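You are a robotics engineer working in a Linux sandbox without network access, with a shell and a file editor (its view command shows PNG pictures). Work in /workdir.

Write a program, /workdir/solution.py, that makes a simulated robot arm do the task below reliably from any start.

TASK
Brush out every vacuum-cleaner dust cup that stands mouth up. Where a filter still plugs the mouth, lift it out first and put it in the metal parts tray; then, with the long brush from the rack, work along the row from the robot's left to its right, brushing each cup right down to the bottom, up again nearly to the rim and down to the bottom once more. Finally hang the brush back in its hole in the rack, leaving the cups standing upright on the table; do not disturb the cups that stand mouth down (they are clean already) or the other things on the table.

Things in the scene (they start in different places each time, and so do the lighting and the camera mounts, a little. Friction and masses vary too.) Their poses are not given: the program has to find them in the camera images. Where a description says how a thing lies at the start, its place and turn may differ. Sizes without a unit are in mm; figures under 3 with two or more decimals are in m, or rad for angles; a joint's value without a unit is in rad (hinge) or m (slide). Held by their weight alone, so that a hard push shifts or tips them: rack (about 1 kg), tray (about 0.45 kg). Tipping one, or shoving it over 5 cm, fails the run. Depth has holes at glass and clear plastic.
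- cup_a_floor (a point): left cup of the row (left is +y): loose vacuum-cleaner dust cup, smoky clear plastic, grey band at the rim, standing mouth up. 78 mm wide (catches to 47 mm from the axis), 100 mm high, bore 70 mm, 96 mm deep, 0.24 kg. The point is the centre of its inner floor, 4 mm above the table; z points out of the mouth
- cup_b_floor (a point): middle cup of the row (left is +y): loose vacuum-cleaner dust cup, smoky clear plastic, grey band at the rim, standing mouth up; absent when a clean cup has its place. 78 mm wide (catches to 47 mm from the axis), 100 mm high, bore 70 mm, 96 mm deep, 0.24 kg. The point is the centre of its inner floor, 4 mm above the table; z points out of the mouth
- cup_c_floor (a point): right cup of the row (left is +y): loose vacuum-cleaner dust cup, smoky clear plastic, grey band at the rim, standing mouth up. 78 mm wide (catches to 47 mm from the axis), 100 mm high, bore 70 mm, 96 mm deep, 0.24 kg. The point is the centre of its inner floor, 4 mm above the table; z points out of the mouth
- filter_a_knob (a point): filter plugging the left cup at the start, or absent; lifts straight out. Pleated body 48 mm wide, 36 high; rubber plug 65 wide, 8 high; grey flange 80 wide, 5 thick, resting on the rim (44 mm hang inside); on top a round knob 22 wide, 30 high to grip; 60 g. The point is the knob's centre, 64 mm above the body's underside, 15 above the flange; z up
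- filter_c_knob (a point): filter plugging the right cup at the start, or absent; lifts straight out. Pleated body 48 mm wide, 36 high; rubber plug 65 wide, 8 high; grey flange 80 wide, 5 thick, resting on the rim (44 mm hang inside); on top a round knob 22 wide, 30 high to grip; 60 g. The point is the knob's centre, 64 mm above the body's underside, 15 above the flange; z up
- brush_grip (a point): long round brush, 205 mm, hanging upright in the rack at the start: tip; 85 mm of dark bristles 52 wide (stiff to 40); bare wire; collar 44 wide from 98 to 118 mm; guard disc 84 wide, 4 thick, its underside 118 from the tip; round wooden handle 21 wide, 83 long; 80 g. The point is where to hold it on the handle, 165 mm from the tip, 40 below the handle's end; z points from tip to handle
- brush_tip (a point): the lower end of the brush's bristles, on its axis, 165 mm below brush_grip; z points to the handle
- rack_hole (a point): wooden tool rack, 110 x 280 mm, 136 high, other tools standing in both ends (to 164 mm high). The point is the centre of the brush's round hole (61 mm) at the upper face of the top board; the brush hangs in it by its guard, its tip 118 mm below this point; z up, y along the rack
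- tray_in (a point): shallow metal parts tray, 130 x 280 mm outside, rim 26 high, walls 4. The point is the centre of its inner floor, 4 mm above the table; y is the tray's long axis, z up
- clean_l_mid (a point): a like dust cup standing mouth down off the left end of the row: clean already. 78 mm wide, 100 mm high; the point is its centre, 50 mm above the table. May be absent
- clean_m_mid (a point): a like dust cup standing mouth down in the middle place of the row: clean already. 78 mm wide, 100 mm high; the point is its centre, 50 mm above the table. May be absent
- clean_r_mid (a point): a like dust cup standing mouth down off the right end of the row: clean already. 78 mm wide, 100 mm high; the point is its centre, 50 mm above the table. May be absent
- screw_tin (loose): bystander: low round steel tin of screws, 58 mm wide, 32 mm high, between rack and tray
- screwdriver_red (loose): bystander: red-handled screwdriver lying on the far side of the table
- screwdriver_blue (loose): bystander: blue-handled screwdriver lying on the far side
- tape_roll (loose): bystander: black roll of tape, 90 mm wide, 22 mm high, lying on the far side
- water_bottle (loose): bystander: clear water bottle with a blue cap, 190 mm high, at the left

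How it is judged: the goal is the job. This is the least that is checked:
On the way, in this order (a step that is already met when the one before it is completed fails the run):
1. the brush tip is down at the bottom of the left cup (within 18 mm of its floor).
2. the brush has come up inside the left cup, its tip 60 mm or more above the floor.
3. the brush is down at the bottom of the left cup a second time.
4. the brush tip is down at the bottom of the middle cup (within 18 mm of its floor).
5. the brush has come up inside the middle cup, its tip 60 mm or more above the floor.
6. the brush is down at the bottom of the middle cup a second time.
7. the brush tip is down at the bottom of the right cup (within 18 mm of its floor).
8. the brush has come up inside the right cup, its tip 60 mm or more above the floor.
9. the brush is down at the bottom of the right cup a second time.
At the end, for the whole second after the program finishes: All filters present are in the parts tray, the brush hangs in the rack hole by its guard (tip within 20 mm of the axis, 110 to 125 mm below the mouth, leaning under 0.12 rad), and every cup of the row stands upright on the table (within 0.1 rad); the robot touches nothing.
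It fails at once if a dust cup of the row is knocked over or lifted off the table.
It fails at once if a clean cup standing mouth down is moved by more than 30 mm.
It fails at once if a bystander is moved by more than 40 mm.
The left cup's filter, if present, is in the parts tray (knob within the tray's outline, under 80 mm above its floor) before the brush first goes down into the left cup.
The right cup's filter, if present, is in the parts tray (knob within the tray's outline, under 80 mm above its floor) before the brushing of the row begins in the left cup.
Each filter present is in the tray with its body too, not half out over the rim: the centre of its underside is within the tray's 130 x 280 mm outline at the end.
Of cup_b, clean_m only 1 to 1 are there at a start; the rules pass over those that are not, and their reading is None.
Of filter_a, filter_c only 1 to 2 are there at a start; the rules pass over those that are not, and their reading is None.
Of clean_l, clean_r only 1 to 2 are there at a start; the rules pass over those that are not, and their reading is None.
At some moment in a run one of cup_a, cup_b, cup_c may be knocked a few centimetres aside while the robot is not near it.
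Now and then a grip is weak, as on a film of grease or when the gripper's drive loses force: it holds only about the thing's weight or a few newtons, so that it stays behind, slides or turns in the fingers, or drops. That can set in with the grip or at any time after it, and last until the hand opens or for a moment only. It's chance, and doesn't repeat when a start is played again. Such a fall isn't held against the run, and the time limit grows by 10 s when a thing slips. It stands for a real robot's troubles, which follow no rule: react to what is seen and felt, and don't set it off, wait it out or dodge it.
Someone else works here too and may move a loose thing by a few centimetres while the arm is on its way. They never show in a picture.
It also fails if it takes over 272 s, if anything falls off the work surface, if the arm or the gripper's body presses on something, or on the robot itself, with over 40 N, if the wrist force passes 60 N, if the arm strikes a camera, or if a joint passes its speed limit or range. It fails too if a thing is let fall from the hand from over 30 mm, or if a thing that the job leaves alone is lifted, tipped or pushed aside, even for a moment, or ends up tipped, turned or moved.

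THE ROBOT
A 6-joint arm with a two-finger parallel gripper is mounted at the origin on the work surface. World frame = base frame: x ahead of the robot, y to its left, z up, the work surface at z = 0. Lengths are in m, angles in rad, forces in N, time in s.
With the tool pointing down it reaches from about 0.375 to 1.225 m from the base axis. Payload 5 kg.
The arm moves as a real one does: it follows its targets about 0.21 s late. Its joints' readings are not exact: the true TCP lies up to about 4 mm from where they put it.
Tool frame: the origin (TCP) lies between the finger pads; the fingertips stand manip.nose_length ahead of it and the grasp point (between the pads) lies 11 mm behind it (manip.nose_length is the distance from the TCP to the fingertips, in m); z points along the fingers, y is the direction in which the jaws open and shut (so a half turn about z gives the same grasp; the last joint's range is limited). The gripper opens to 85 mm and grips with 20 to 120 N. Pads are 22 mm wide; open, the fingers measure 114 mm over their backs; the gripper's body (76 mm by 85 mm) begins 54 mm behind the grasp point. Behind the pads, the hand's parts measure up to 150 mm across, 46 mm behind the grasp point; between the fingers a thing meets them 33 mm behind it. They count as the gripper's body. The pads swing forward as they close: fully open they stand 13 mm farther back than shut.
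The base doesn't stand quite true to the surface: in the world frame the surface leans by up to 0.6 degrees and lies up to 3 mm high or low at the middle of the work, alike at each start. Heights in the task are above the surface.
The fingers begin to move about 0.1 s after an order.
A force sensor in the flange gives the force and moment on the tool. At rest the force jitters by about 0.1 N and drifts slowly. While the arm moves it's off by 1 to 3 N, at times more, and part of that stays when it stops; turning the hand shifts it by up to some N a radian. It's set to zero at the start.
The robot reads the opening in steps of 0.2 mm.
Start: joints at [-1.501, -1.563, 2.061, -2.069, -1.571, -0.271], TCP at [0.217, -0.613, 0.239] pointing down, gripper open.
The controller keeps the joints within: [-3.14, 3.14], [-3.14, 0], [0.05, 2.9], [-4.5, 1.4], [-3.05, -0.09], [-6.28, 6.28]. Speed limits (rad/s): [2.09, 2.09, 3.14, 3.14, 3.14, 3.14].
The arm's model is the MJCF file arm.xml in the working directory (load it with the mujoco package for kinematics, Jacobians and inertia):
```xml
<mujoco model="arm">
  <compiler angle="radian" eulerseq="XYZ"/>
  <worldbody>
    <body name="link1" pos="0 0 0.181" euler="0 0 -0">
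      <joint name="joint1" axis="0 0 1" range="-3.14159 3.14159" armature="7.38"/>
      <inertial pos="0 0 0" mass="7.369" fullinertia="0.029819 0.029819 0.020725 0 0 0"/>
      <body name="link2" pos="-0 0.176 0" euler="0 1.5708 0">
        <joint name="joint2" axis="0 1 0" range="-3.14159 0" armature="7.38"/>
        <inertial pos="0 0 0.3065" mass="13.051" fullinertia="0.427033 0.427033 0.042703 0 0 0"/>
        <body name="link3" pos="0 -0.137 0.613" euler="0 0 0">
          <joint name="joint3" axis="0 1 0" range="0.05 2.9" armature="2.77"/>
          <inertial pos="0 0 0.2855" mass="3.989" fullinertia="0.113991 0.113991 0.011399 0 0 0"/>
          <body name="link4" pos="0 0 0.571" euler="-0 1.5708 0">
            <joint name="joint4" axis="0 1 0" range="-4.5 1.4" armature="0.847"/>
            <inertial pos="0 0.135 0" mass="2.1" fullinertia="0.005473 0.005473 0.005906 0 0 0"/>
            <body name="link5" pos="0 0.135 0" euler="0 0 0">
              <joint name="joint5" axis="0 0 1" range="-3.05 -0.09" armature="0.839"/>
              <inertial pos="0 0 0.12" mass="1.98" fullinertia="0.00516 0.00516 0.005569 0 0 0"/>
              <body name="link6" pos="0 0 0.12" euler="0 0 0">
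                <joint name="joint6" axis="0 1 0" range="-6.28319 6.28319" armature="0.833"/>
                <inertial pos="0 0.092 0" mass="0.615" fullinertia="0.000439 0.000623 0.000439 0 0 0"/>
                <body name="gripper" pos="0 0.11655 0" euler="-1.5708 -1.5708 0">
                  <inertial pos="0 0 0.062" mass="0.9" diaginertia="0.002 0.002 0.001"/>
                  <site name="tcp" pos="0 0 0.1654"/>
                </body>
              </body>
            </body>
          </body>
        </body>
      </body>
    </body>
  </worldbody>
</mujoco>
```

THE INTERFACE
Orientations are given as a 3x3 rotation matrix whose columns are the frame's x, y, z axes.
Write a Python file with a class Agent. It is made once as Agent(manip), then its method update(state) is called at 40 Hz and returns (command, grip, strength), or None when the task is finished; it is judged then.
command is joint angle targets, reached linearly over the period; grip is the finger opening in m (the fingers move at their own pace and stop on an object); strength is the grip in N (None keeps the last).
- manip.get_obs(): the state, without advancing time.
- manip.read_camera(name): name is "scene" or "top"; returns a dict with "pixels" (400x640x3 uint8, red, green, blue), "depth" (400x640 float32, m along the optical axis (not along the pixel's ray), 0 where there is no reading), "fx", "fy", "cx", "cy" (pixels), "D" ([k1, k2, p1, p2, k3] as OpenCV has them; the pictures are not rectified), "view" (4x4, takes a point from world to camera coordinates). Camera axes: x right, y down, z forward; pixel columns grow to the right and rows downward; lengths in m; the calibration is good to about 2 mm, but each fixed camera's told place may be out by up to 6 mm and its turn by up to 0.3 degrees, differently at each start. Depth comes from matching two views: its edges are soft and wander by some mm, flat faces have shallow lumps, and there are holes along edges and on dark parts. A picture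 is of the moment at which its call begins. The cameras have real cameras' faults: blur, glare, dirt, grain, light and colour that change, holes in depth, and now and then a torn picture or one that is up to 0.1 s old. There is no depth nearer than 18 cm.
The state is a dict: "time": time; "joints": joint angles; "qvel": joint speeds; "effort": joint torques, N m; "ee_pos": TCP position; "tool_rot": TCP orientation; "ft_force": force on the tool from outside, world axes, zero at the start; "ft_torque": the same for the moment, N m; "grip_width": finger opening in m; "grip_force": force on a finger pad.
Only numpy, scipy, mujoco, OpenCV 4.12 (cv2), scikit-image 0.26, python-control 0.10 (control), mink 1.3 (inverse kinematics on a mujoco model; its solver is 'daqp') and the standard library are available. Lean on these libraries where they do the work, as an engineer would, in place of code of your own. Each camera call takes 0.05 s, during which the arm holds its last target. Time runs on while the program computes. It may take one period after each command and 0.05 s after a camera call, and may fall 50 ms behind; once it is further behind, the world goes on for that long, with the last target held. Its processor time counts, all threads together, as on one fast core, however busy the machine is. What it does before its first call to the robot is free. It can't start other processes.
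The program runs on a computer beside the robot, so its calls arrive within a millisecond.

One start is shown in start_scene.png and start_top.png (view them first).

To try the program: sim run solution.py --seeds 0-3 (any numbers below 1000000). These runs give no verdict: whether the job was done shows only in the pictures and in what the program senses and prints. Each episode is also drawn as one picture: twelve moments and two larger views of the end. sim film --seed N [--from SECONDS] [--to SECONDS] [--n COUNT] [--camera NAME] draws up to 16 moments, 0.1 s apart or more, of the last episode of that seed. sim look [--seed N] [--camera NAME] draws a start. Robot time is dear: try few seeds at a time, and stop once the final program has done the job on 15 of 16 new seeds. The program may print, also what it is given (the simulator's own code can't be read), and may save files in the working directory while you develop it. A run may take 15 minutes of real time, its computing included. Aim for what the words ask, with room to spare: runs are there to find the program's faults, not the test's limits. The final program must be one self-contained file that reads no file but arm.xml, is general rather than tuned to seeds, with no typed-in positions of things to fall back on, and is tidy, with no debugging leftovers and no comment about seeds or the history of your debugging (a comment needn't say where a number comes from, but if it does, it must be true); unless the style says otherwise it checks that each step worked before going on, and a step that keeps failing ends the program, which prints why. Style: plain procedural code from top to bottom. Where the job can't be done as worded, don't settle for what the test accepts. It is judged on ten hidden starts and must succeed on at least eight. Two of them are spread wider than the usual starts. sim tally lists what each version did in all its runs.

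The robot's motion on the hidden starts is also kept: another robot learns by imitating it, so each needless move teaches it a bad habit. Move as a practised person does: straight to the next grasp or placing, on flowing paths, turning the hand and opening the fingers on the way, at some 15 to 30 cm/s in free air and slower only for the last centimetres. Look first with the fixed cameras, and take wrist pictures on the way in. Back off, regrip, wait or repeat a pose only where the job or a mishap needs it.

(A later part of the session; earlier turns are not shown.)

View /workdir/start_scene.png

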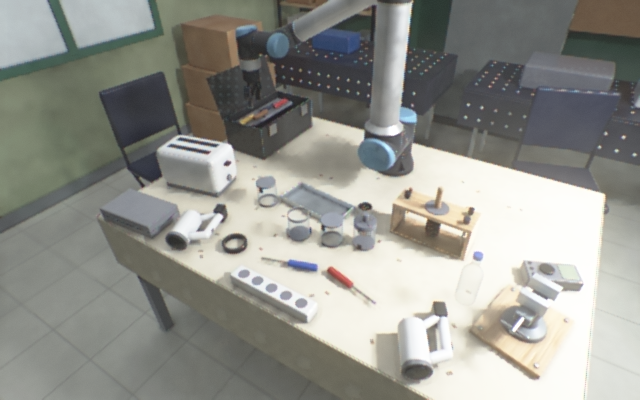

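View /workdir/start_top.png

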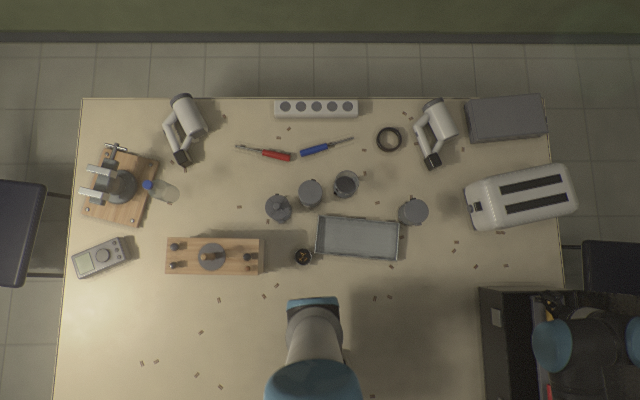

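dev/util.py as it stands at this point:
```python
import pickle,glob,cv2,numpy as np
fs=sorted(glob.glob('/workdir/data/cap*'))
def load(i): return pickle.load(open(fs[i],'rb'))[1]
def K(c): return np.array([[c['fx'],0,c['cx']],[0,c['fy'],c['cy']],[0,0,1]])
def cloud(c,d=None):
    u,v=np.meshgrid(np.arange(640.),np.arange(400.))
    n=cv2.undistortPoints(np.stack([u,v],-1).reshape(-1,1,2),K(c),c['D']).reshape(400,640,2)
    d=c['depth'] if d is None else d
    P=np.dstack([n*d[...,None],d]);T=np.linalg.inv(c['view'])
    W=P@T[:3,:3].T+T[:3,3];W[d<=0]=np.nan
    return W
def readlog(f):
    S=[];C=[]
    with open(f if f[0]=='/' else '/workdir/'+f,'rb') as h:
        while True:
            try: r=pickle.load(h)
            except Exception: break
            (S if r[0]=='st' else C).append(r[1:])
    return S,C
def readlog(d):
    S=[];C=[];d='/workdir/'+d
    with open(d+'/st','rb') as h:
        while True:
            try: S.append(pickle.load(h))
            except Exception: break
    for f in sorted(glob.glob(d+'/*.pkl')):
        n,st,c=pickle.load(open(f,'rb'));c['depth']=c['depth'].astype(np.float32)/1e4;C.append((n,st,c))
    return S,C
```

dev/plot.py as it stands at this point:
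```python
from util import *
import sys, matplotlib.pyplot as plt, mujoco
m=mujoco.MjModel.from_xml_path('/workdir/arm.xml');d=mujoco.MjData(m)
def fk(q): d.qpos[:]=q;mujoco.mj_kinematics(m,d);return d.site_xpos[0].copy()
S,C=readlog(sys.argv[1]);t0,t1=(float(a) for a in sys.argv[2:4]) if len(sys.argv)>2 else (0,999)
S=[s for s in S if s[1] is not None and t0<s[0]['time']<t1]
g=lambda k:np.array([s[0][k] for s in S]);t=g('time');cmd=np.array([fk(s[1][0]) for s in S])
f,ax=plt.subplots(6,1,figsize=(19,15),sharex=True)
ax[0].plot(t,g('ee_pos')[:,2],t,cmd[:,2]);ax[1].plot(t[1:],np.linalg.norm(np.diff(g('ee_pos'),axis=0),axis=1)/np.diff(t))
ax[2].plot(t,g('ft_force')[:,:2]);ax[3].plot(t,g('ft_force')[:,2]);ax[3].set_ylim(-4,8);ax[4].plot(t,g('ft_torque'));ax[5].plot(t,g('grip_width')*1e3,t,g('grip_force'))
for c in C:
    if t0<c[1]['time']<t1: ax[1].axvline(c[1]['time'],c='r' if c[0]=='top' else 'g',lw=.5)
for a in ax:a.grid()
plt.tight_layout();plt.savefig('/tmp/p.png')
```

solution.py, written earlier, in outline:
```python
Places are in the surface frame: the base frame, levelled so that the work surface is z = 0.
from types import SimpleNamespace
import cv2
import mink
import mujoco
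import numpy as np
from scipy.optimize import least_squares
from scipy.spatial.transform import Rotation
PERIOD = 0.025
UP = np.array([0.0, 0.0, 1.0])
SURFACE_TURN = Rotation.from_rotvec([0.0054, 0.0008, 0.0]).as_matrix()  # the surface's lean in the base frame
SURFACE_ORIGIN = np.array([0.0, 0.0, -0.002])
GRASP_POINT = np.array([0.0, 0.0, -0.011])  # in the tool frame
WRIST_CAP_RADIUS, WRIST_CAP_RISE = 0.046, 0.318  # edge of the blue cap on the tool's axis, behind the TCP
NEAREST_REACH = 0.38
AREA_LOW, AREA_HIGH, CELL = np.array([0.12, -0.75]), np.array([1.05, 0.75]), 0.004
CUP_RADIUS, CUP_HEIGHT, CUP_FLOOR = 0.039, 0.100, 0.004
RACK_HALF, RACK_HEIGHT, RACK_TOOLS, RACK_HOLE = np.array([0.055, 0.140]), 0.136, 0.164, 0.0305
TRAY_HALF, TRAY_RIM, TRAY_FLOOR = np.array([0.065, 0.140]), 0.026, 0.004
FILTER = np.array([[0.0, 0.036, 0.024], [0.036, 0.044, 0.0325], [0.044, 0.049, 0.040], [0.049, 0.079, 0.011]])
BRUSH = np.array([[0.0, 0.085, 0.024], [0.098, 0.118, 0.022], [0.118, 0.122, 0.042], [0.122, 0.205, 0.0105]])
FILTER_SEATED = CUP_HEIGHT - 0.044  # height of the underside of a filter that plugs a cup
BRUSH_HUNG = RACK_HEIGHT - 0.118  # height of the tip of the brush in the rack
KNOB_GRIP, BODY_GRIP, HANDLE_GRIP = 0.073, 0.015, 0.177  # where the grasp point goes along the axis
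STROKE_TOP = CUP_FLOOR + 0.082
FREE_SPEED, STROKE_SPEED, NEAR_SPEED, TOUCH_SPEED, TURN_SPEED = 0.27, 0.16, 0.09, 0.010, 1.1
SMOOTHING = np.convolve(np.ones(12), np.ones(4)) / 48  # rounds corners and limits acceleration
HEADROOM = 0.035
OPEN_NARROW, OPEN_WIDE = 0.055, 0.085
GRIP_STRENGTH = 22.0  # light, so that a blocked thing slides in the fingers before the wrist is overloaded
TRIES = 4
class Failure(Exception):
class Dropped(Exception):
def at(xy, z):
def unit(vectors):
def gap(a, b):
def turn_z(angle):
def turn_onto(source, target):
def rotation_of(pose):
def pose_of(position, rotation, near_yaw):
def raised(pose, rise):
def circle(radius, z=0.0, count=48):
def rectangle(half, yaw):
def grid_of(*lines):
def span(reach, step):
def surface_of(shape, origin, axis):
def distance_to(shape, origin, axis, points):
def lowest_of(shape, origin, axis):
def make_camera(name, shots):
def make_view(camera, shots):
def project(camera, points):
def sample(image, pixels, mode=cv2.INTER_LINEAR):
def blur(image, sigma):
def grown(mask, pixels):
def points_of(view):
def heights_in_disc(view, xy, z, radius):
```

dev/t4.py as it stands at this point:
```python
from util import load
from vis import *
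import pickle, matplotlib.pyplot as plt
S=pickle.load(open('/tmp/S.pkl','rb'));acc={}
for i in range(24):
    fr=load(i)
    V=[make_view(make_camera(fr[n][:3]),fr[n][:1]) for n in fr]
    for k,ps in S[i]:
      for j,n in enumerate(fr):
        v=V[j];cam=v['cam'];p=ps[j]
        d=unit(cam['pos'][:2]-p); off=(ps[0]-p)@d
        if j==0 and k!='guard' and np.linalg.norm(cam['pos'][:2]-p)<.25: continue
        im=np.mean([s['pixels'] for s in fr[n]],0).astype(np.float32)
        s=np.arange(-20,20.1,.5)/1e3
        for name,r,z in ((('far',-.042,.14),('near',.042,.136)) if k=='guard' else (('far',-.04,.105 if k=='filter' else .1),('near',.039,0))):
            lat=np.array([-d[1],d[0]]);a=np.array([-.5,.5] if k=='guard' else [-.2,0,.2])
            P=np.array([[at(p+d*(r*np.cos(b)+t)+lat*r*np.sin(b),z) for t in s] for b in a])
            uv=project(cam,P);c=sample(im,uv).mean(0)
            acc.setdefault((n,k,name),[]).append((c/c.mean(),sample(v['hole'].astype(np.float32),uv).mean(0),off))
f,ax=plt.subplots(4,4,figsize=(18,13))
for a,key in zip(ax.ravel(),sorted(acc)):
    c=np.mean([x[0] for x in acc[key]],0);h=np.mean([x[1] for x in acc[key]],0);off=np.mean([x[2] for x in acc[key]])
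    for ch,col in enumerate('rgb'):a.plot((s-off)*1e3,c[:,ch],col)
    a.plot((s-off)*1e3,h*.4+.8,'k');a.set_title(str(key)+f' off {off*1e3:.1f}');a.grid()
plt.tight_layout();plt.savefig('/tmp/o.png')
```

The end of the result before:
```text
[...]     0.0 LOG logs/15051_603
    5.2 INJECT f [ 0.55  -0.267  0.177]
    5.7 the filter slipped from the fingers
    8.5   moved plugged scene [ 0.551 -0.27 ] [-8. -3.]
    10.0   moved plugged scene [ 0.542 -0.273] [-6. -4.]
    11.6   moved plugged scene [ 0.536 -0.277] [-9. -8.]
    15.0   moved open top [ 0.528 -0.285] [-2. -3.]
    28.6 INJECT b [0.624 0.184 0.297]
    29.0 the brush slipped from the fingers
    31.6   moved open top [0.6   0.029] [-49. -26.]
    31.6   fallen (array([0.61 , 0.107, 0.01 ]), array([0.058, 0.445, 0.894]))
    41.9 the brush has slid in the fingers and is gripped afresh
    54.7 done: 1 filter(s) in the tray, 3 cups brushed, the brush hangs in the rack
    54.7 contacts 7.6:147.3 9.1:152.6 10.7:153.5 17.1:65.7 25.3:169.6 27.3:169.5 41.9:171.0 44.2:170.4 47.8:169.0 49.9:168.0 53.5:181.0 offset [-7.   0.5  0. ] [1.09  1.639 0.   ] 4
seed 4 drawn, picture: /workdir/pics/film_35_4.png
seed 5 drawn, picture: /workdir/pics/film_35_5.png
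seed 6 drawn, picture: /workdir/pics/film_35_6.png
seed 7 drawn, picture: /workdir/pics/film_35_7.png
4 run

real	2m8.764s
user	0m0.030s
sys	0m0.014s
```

```bash
cd /workdir; sim film --seed 4 --from 25.2 --to 26 --n 8 --camera scene; sim film --seed 7 --from 5 --to 13 --n 16 --camera scene;  sim film --seed 6 --from 6.5 --to 36 --n 16 --camera scene; sim film --seed 7 --from 28.5 --to 43 --n 16 --camera scene
```

```text
picture: /workdir/pics/part_0_4.png
picture: /workdir/pics/part_1_7.png
picture: /workdir/pics/part_2_6.png
picture: /workdir/pics/part_3_7.png
```

View /workdir/pics/part_0_4.png

View /workdir/pics/part_1_7.png

View /workdir/pics/part_2_6.png

View /workdir/pics/part_3_7.png

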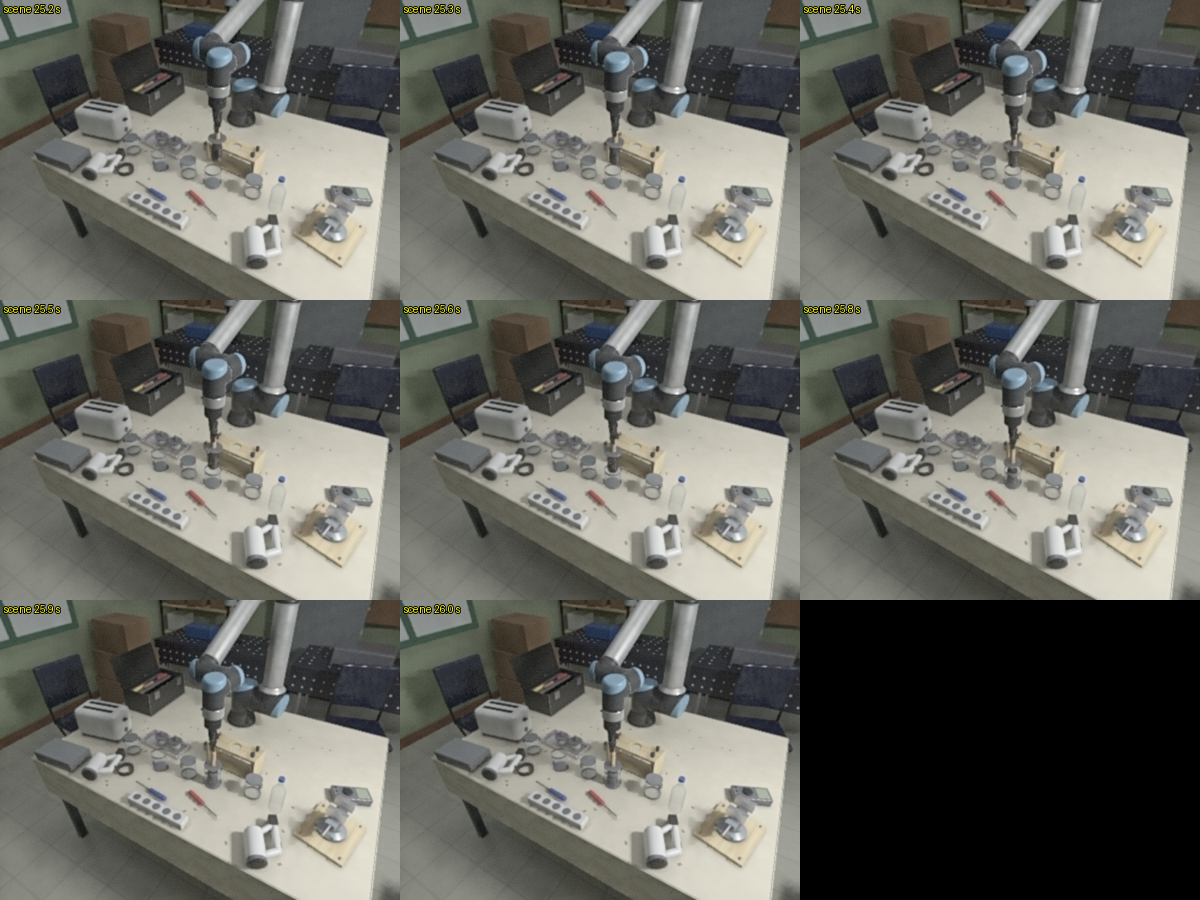

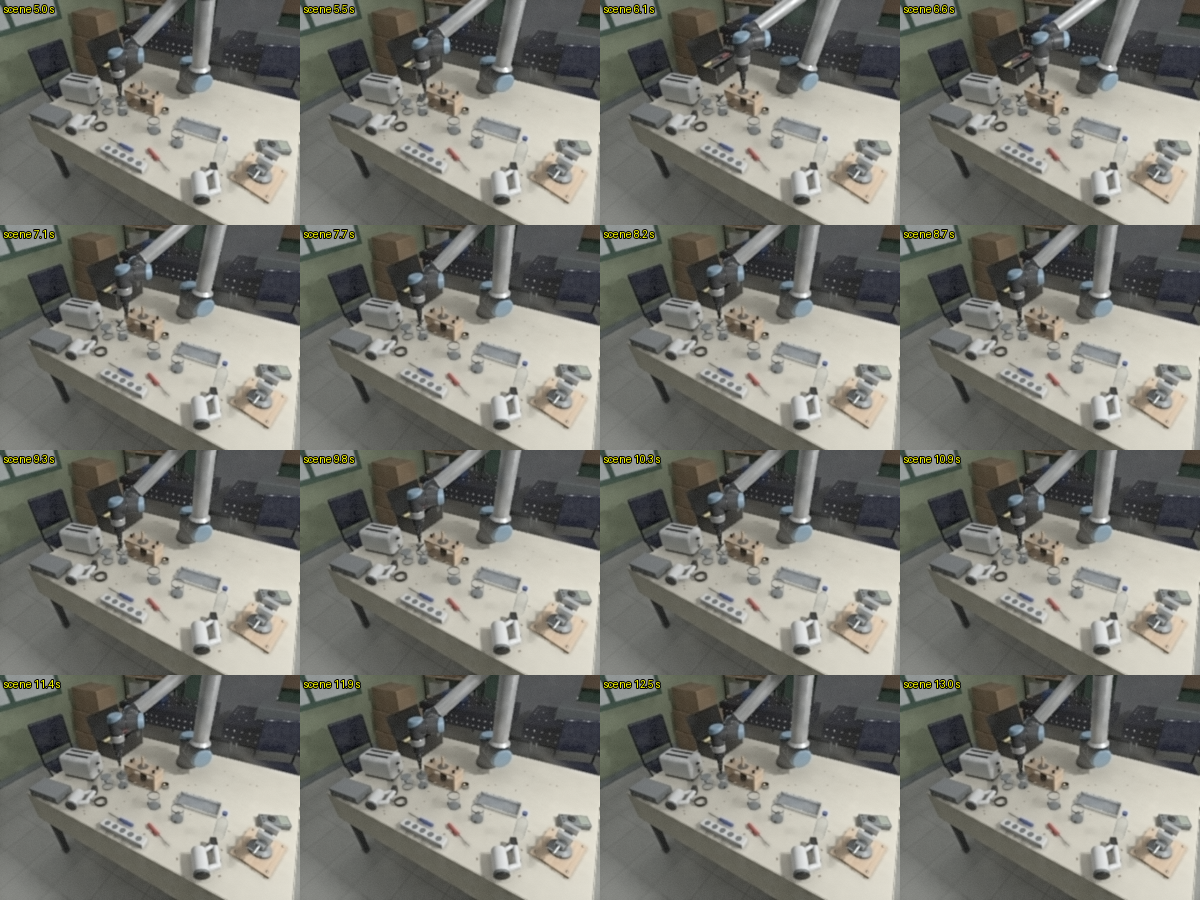

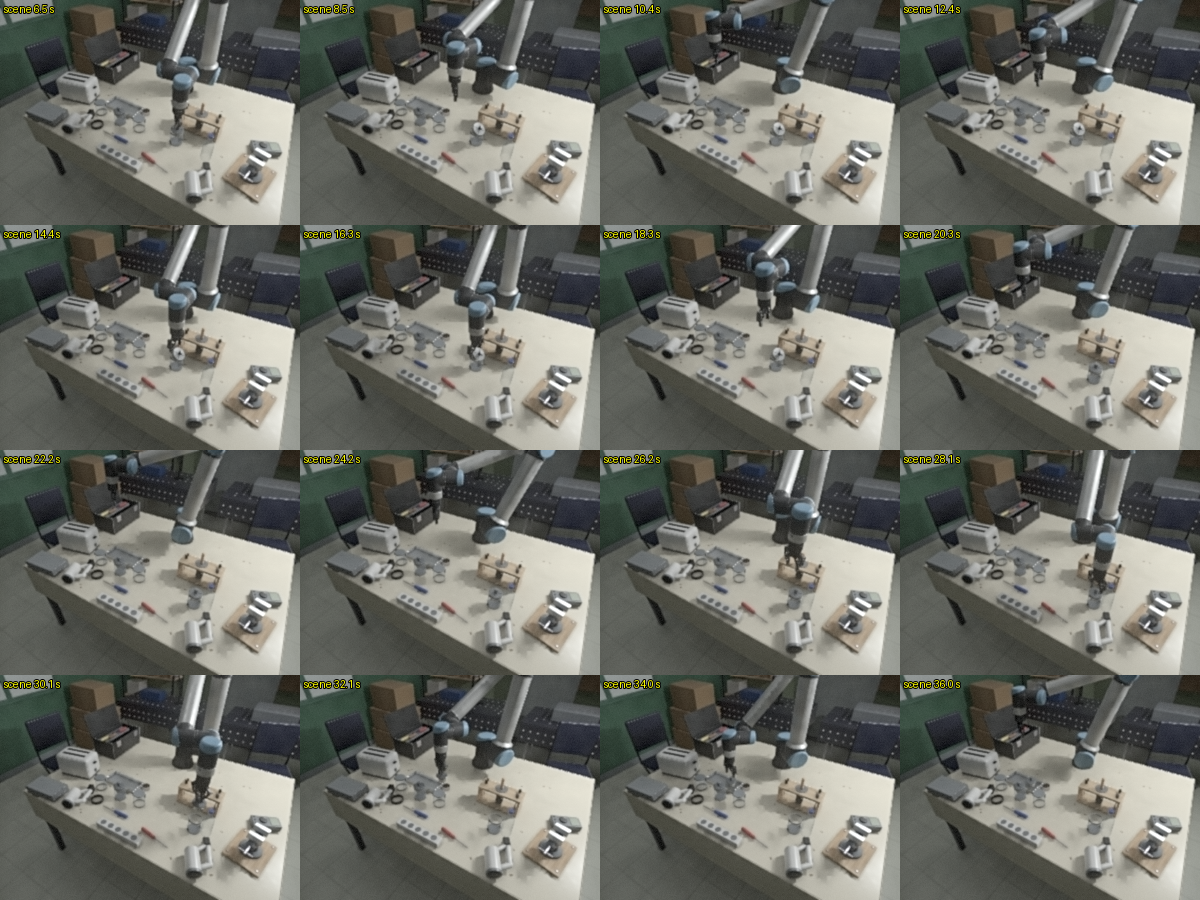

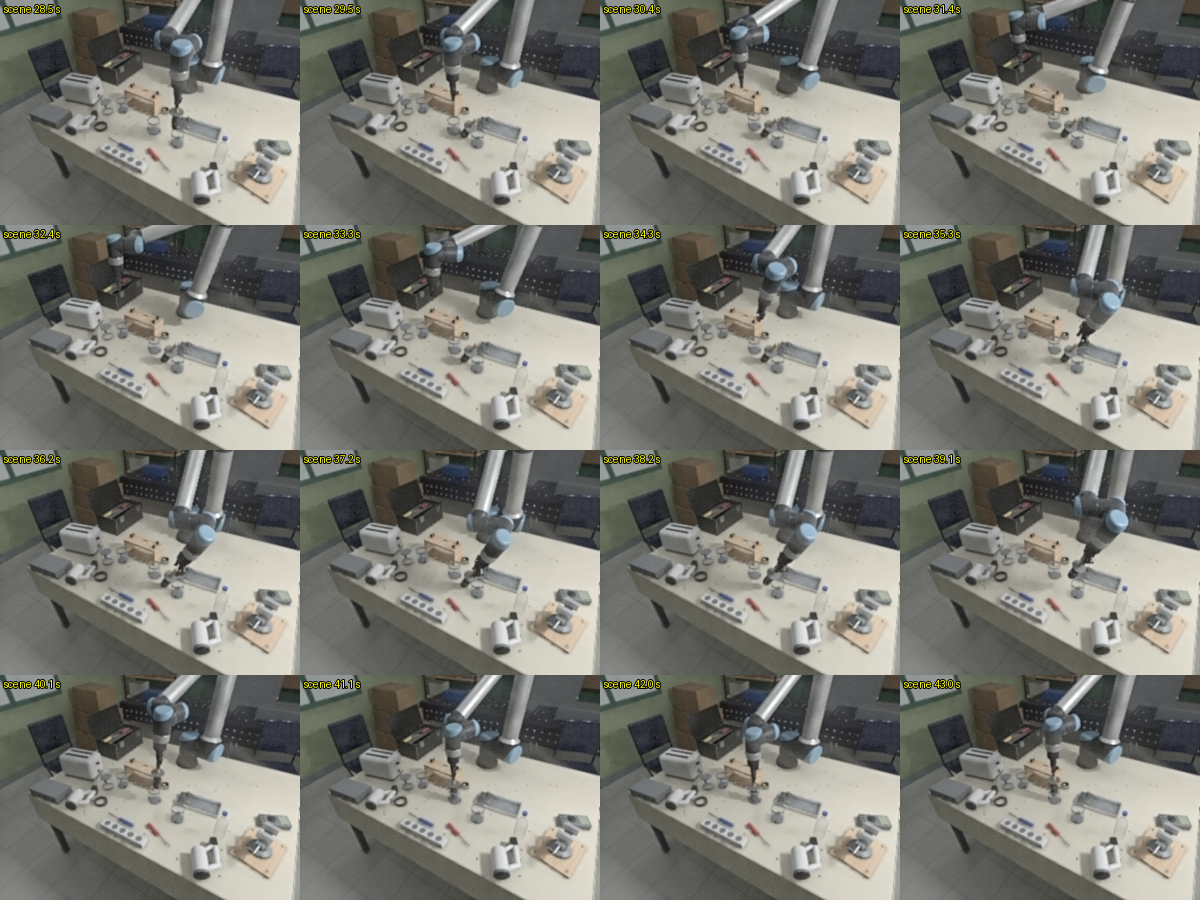

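```bash
cd /workdir; sim film --seed 6 --from 19.6 --to 20.4 --n 8 --camera top; cd dev; cat > fall.py <<'E'
import sys;sys.path.insert(0,'/workdir')
from util import readlog
from solution import *
import time
np.set_printoptions(precision=3,suppress=True,linewidth=220)
class M:
    def __init__(s,C): s.C=list(C)
    def read_camera(s,n): return s.C.pop(0)[2]
def replay(log,t,shape):
    S,C=readlog(log);w=survey(SimpleNamespace(manip=M(C),pose=np.r_[.217,-.613,.24,0,0,0]))
    i=max(i for i in range(len(C)-5) if [c[0] for c in C[i:i+6]]==['top']*3+['scene']*3 and C[i][1]['time']<t)
    V=[make_view(w.cameras[n],[c[2] for c in C[i+k:i+k+3]]) for n,k in (('top',0),('scene',3))]
    for c in w.cups:
        if c.kind=='plugged' and np.median(np.r_[heights_in_disc(V[0],c.xy,.135,.008),0])<.11 or shape is BRUSH and c.kind=='plugged':c.kind='open'
    if shape is BRUSH:w.brush_in_rack=False
    for x in [w.rack,w.tray]+w.cups: track(w,x,V[0])
    return w,V,C[i][2],C[i+3][2]
def show(V,shots,shape,r,c):
    ims=[]
    for v,s in zip(V,shots):
        u0,v0=(project(v.camera,c)-[45,45]).astype(int);cut=np.s_[v0:v0+90,u0:u0+90]
        a=cv2.resize(s['pixels'][cut][...,::-1],None,fx=5,fy=5,interpolation=cv2.INTER_CUBIC)
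        b=cv2.applyColorMap(np.clip((v.height[cut]+.02)/.22*255,0,255).astype(np.uint8),cv2.COLORMAP_TURBO);b[v.hole[cut]]=255;b=cv2.resize(b,None,fx=5,fy=5,interpolation=0)
        if r:
            for lo,hi,rad in shape:
                for z in (lo,hi):
                    for q in (project(v.camera,turn_onto(UP,r[1]).apply(circle(rad,z,30)[0])+r[0])-[u0,v0]+.5)*5:
                        for im in (a,b):cv2.circle(im,q.astype(int),1,(0,0,255),-1)
        ims+=[a,b]
    return np.hstack(ims)
if __name__=='__main__':
    rows=[]
    for a in sys.argv[1:]:
        log,t,k,x,y=a.split(',');shape=BRUSH if k=='b' else FILTER;near=np.array([float(x),float(y),.06])
        w,V,*shots=replay('logs/'+log,float(t),shape)
        for c in w.cups:
            if gap(c.xy,near[:2])<.06 and c.kind=='plugged':c.kind='open'
        t0=time.process_time();r=find_fallen(w,V,shape,near);print(a,r,time.process_time()-t0)
        rows.append(show(V,shots,shape,r,near))
    cv2.imwrite('/tmp/o.png',np.vstack(rows))
E
python fall.py 15051_457,10.5,f,.6,.22 15051_457,37,f,.46,-.19 15051_603,32,b,.61,.15 15051_4,11,f,.47,-.19; python plot.py logs/15051_588 22.5 24
```

View /tmp/o.png

View /workdir/pics/part_4_6.png

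View /tmp/p.png

```text
picture: /workdir/pics/part_4_6.png
15051_457,10.5,f,.6,.22 (array([0.597, 0.208, 0.121]), array([ 0.116,  0.959, -0.26 ])) 0.46556891899999986
15051_457,37,f,.46,-.19 (array([ 0.49 , -0.191,  0.006]), array([-0.104, -0.12 ,  0.987])) 0.45490552900000036
15051_603,32,b,.61,.15 (array([0.609, 0.107, 0.009]), array([0.055, 0.447, 0.893])) 0.8874789710000002
15051_4,11,f,.47,-.19 (array([ 0.47 , -0.193,  0.006]), array([-0.042, -0.062,  0.997])) 0.4486072529999996
```

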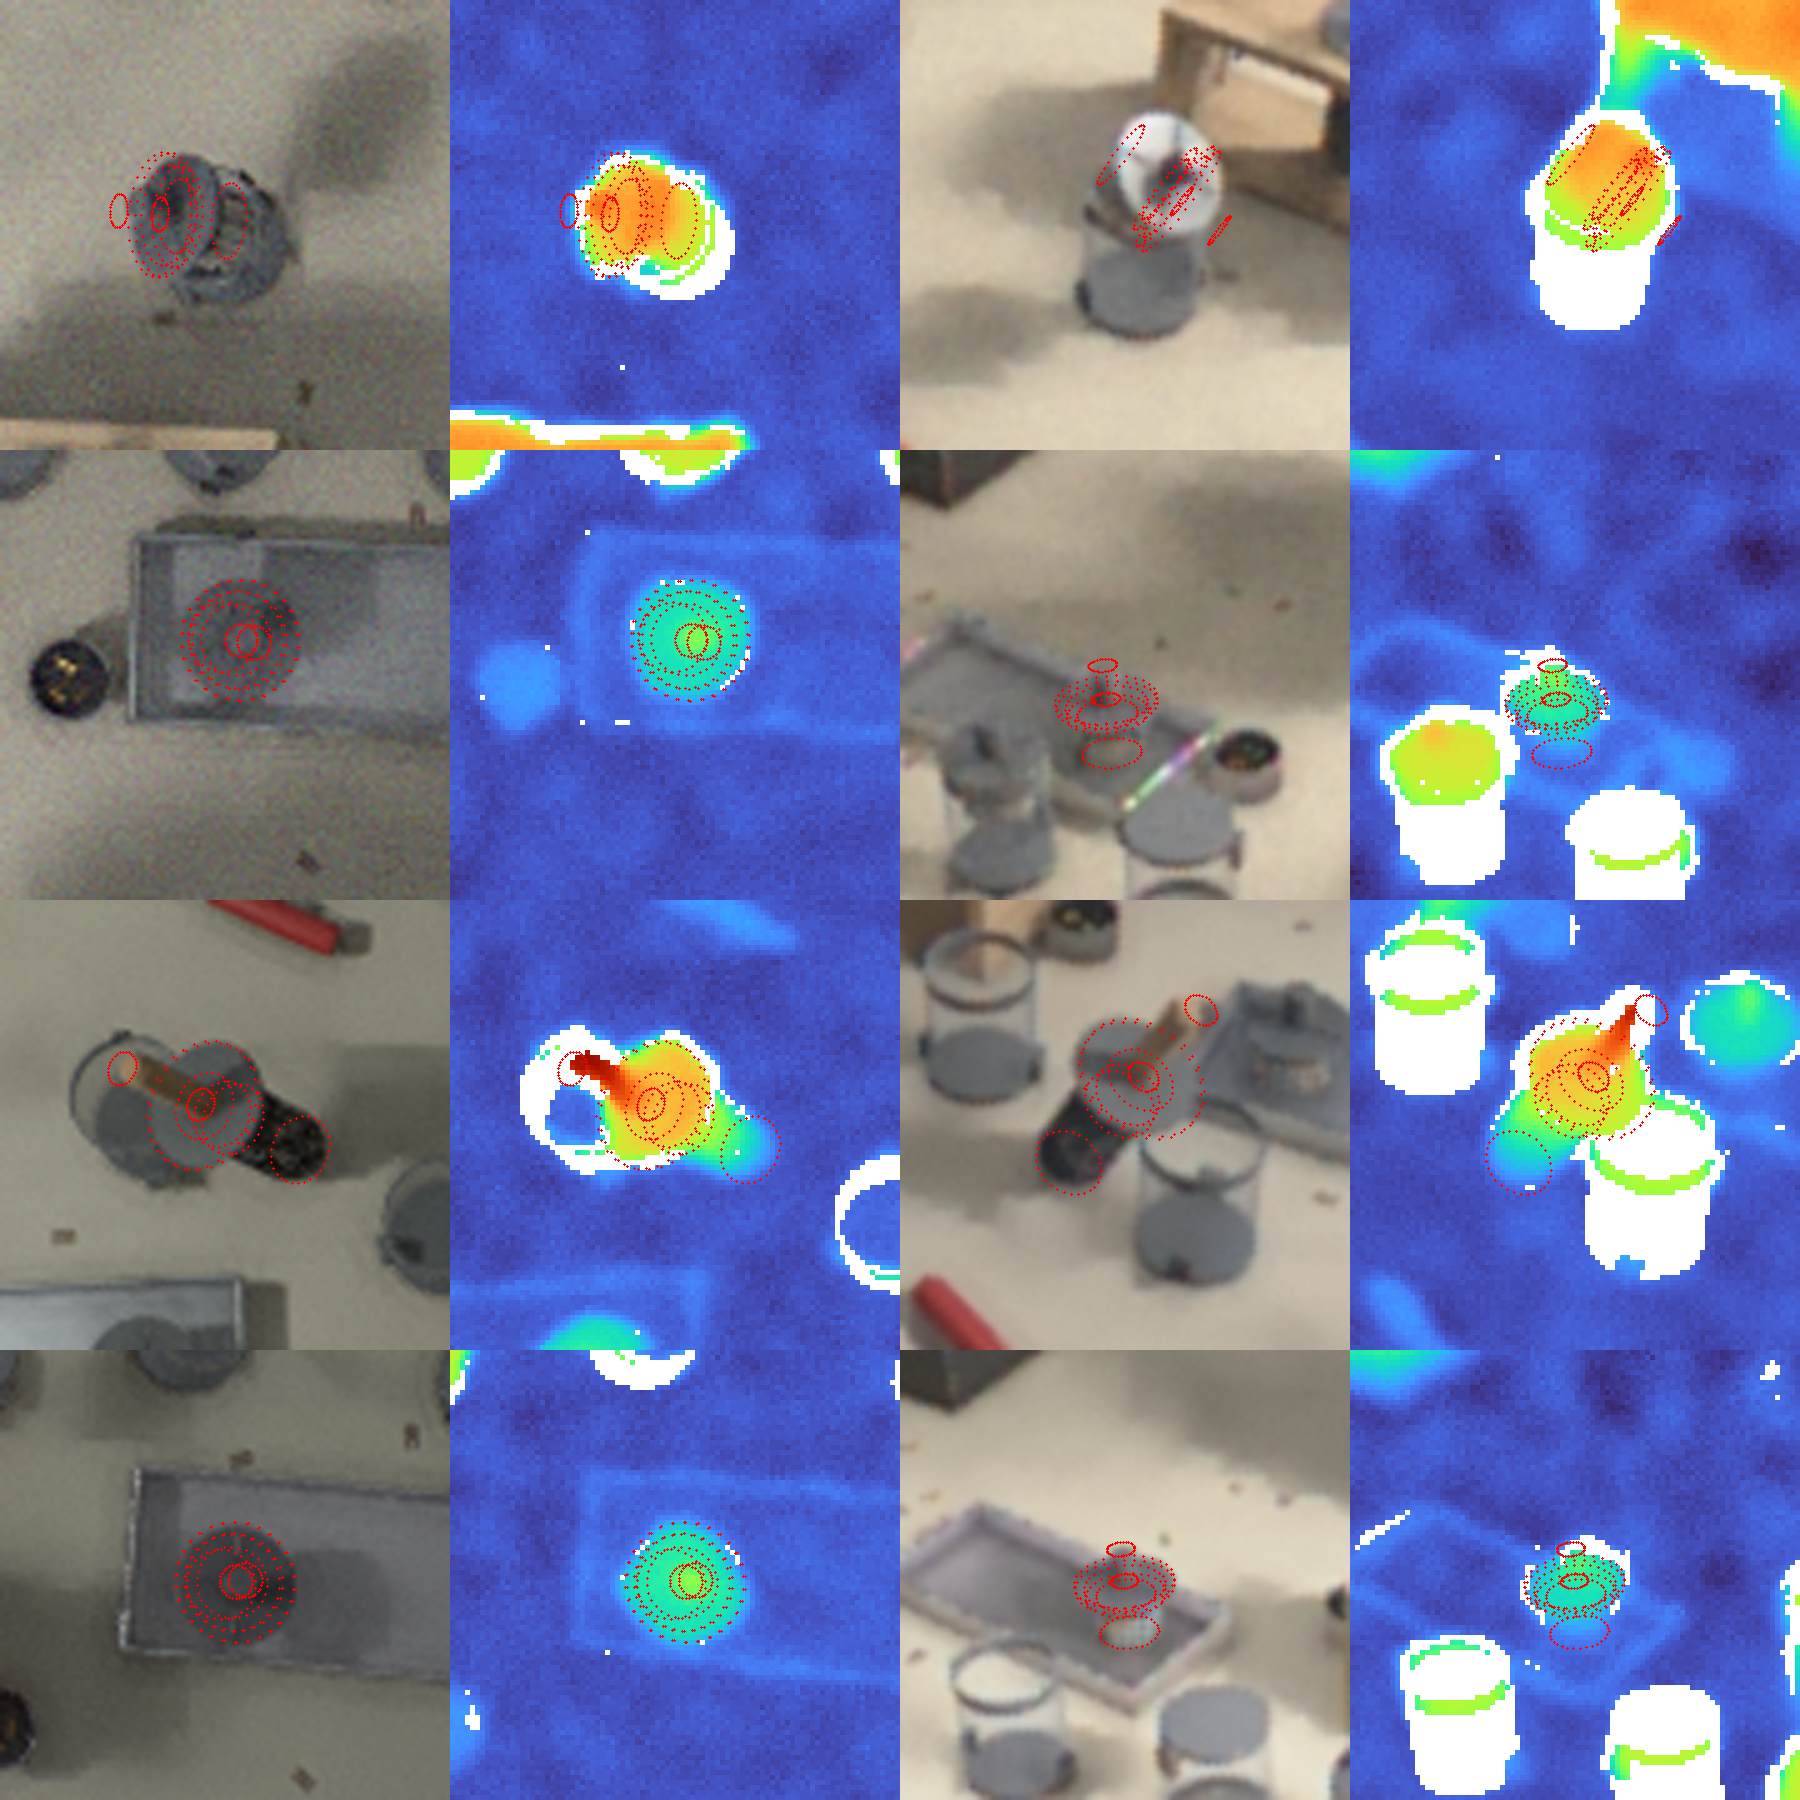

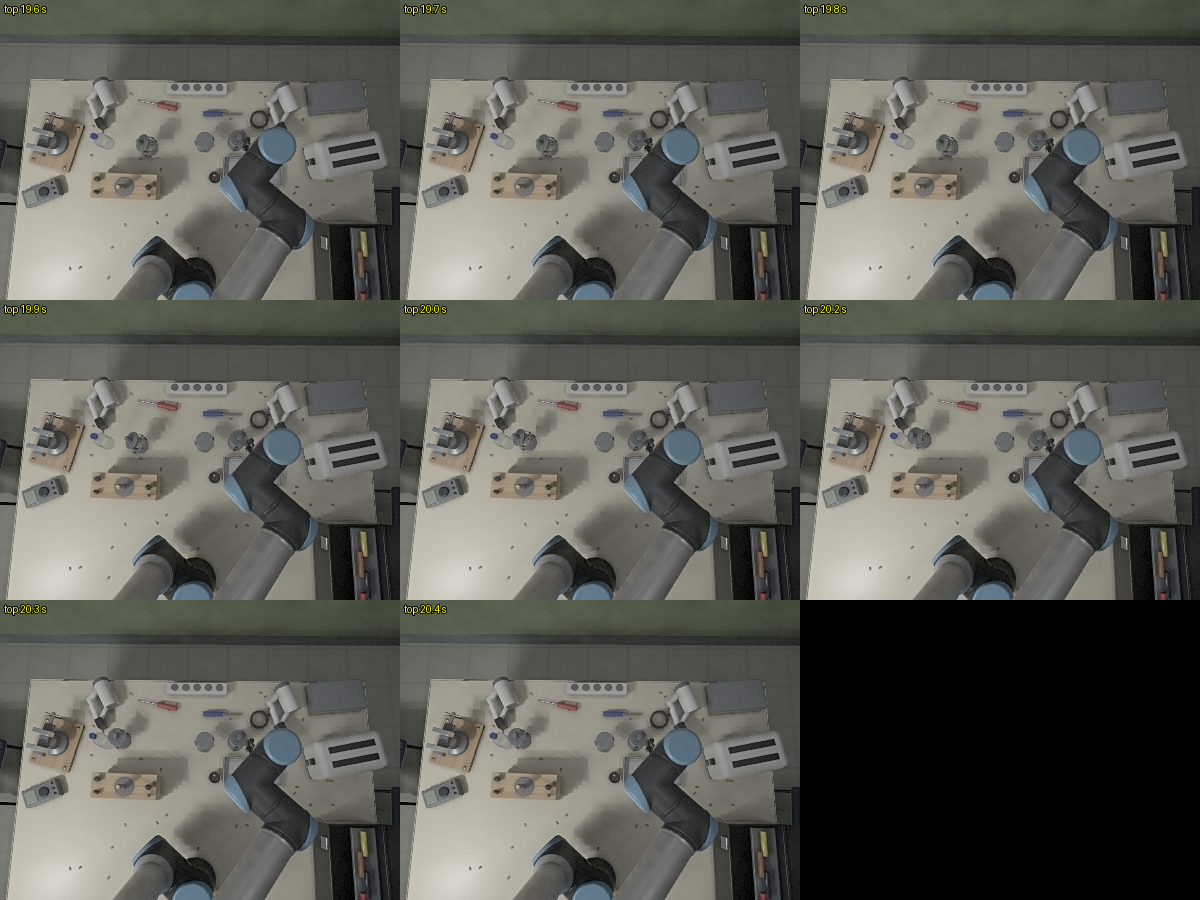

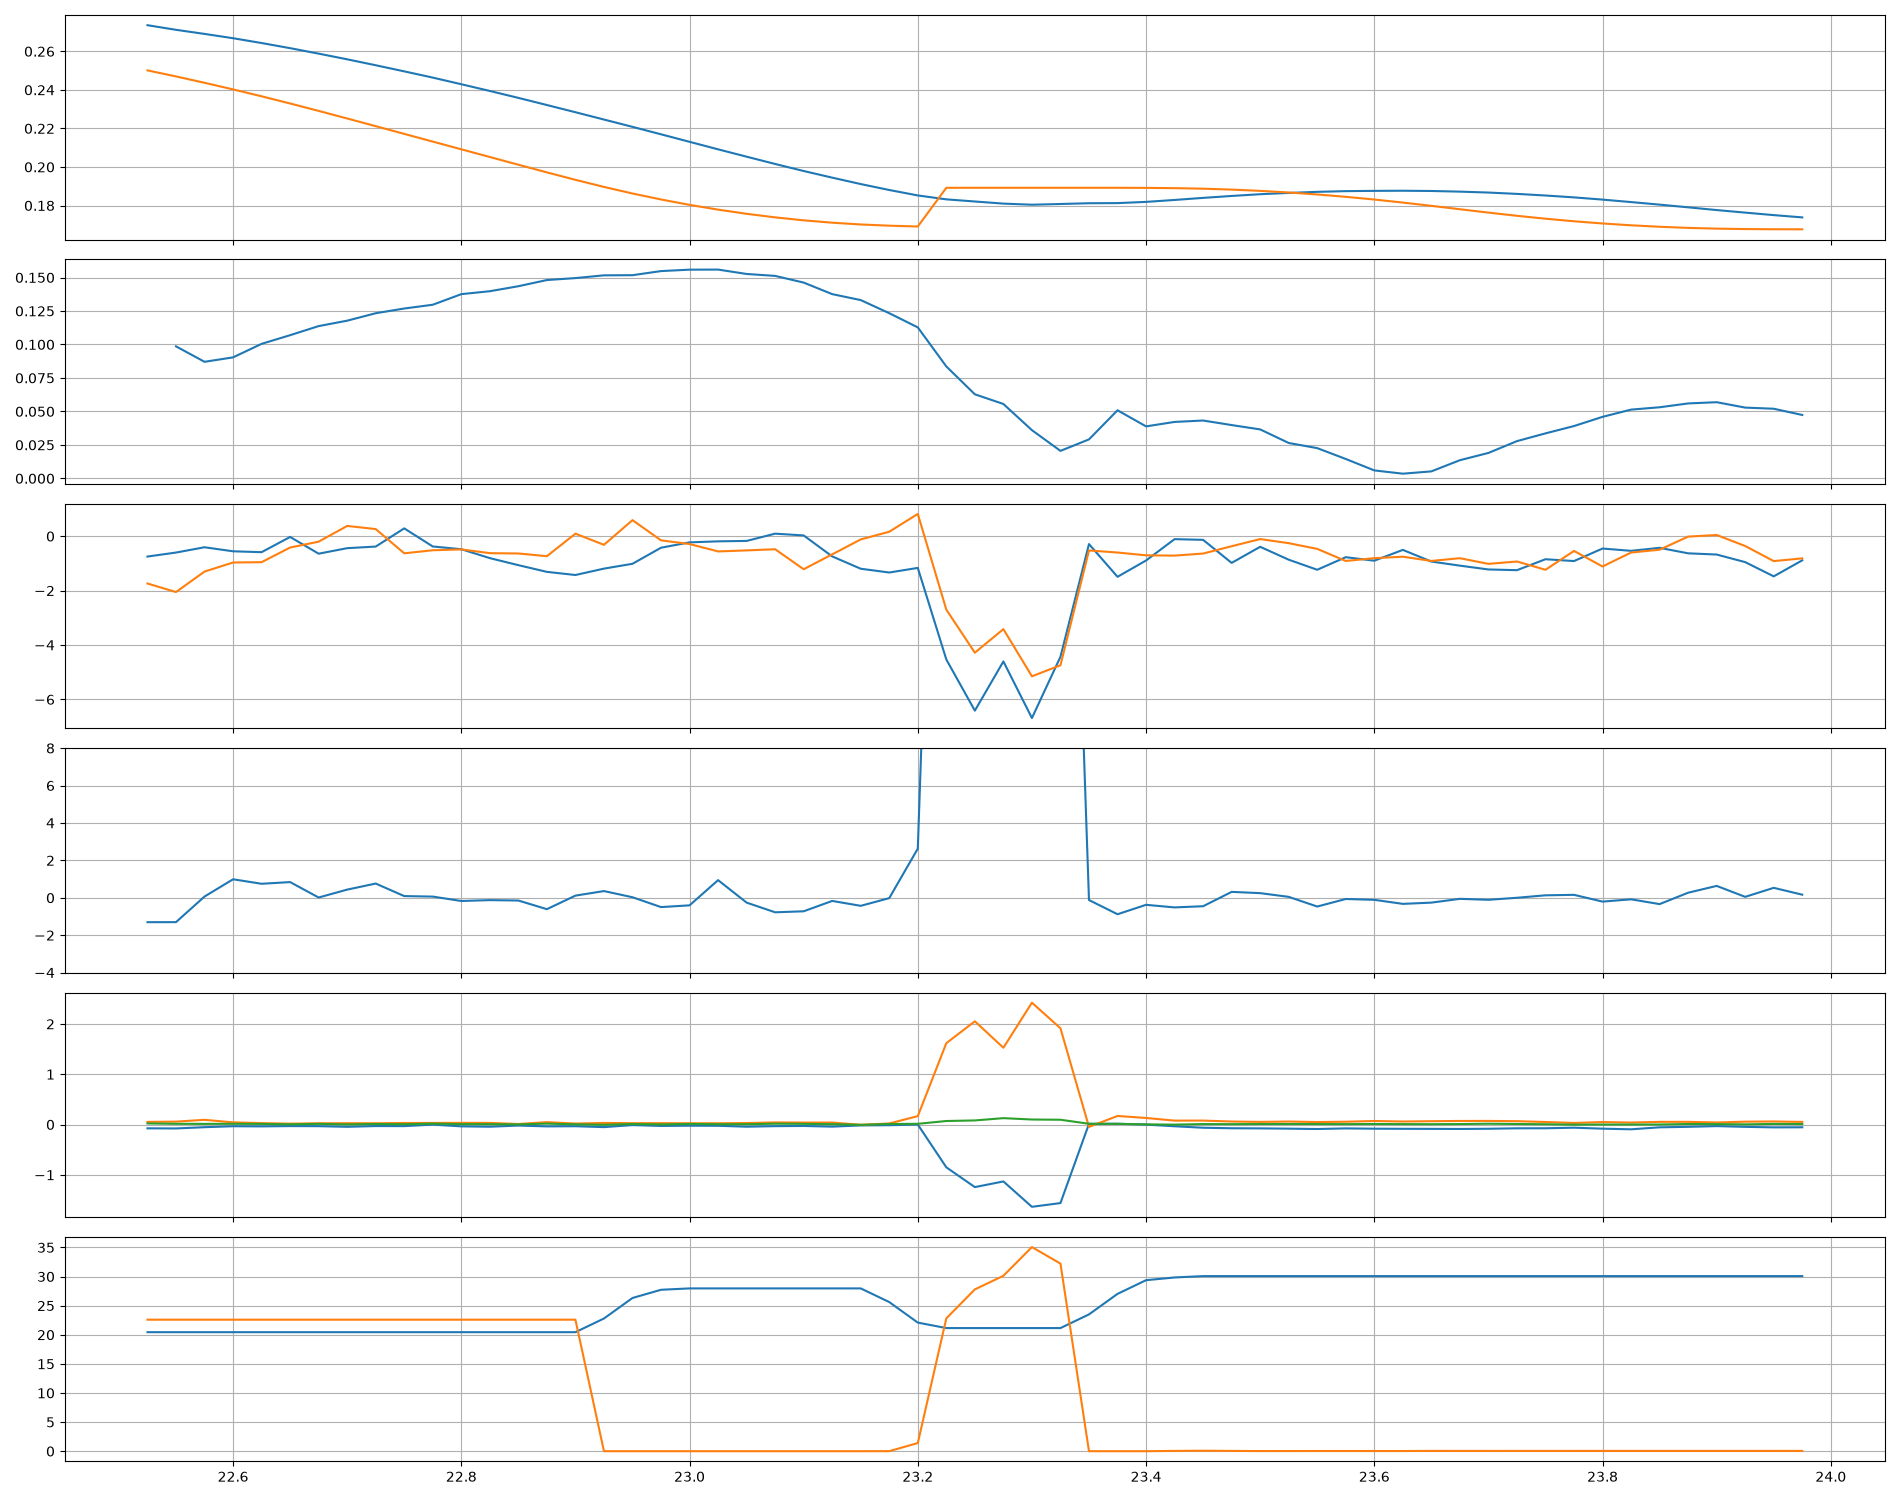

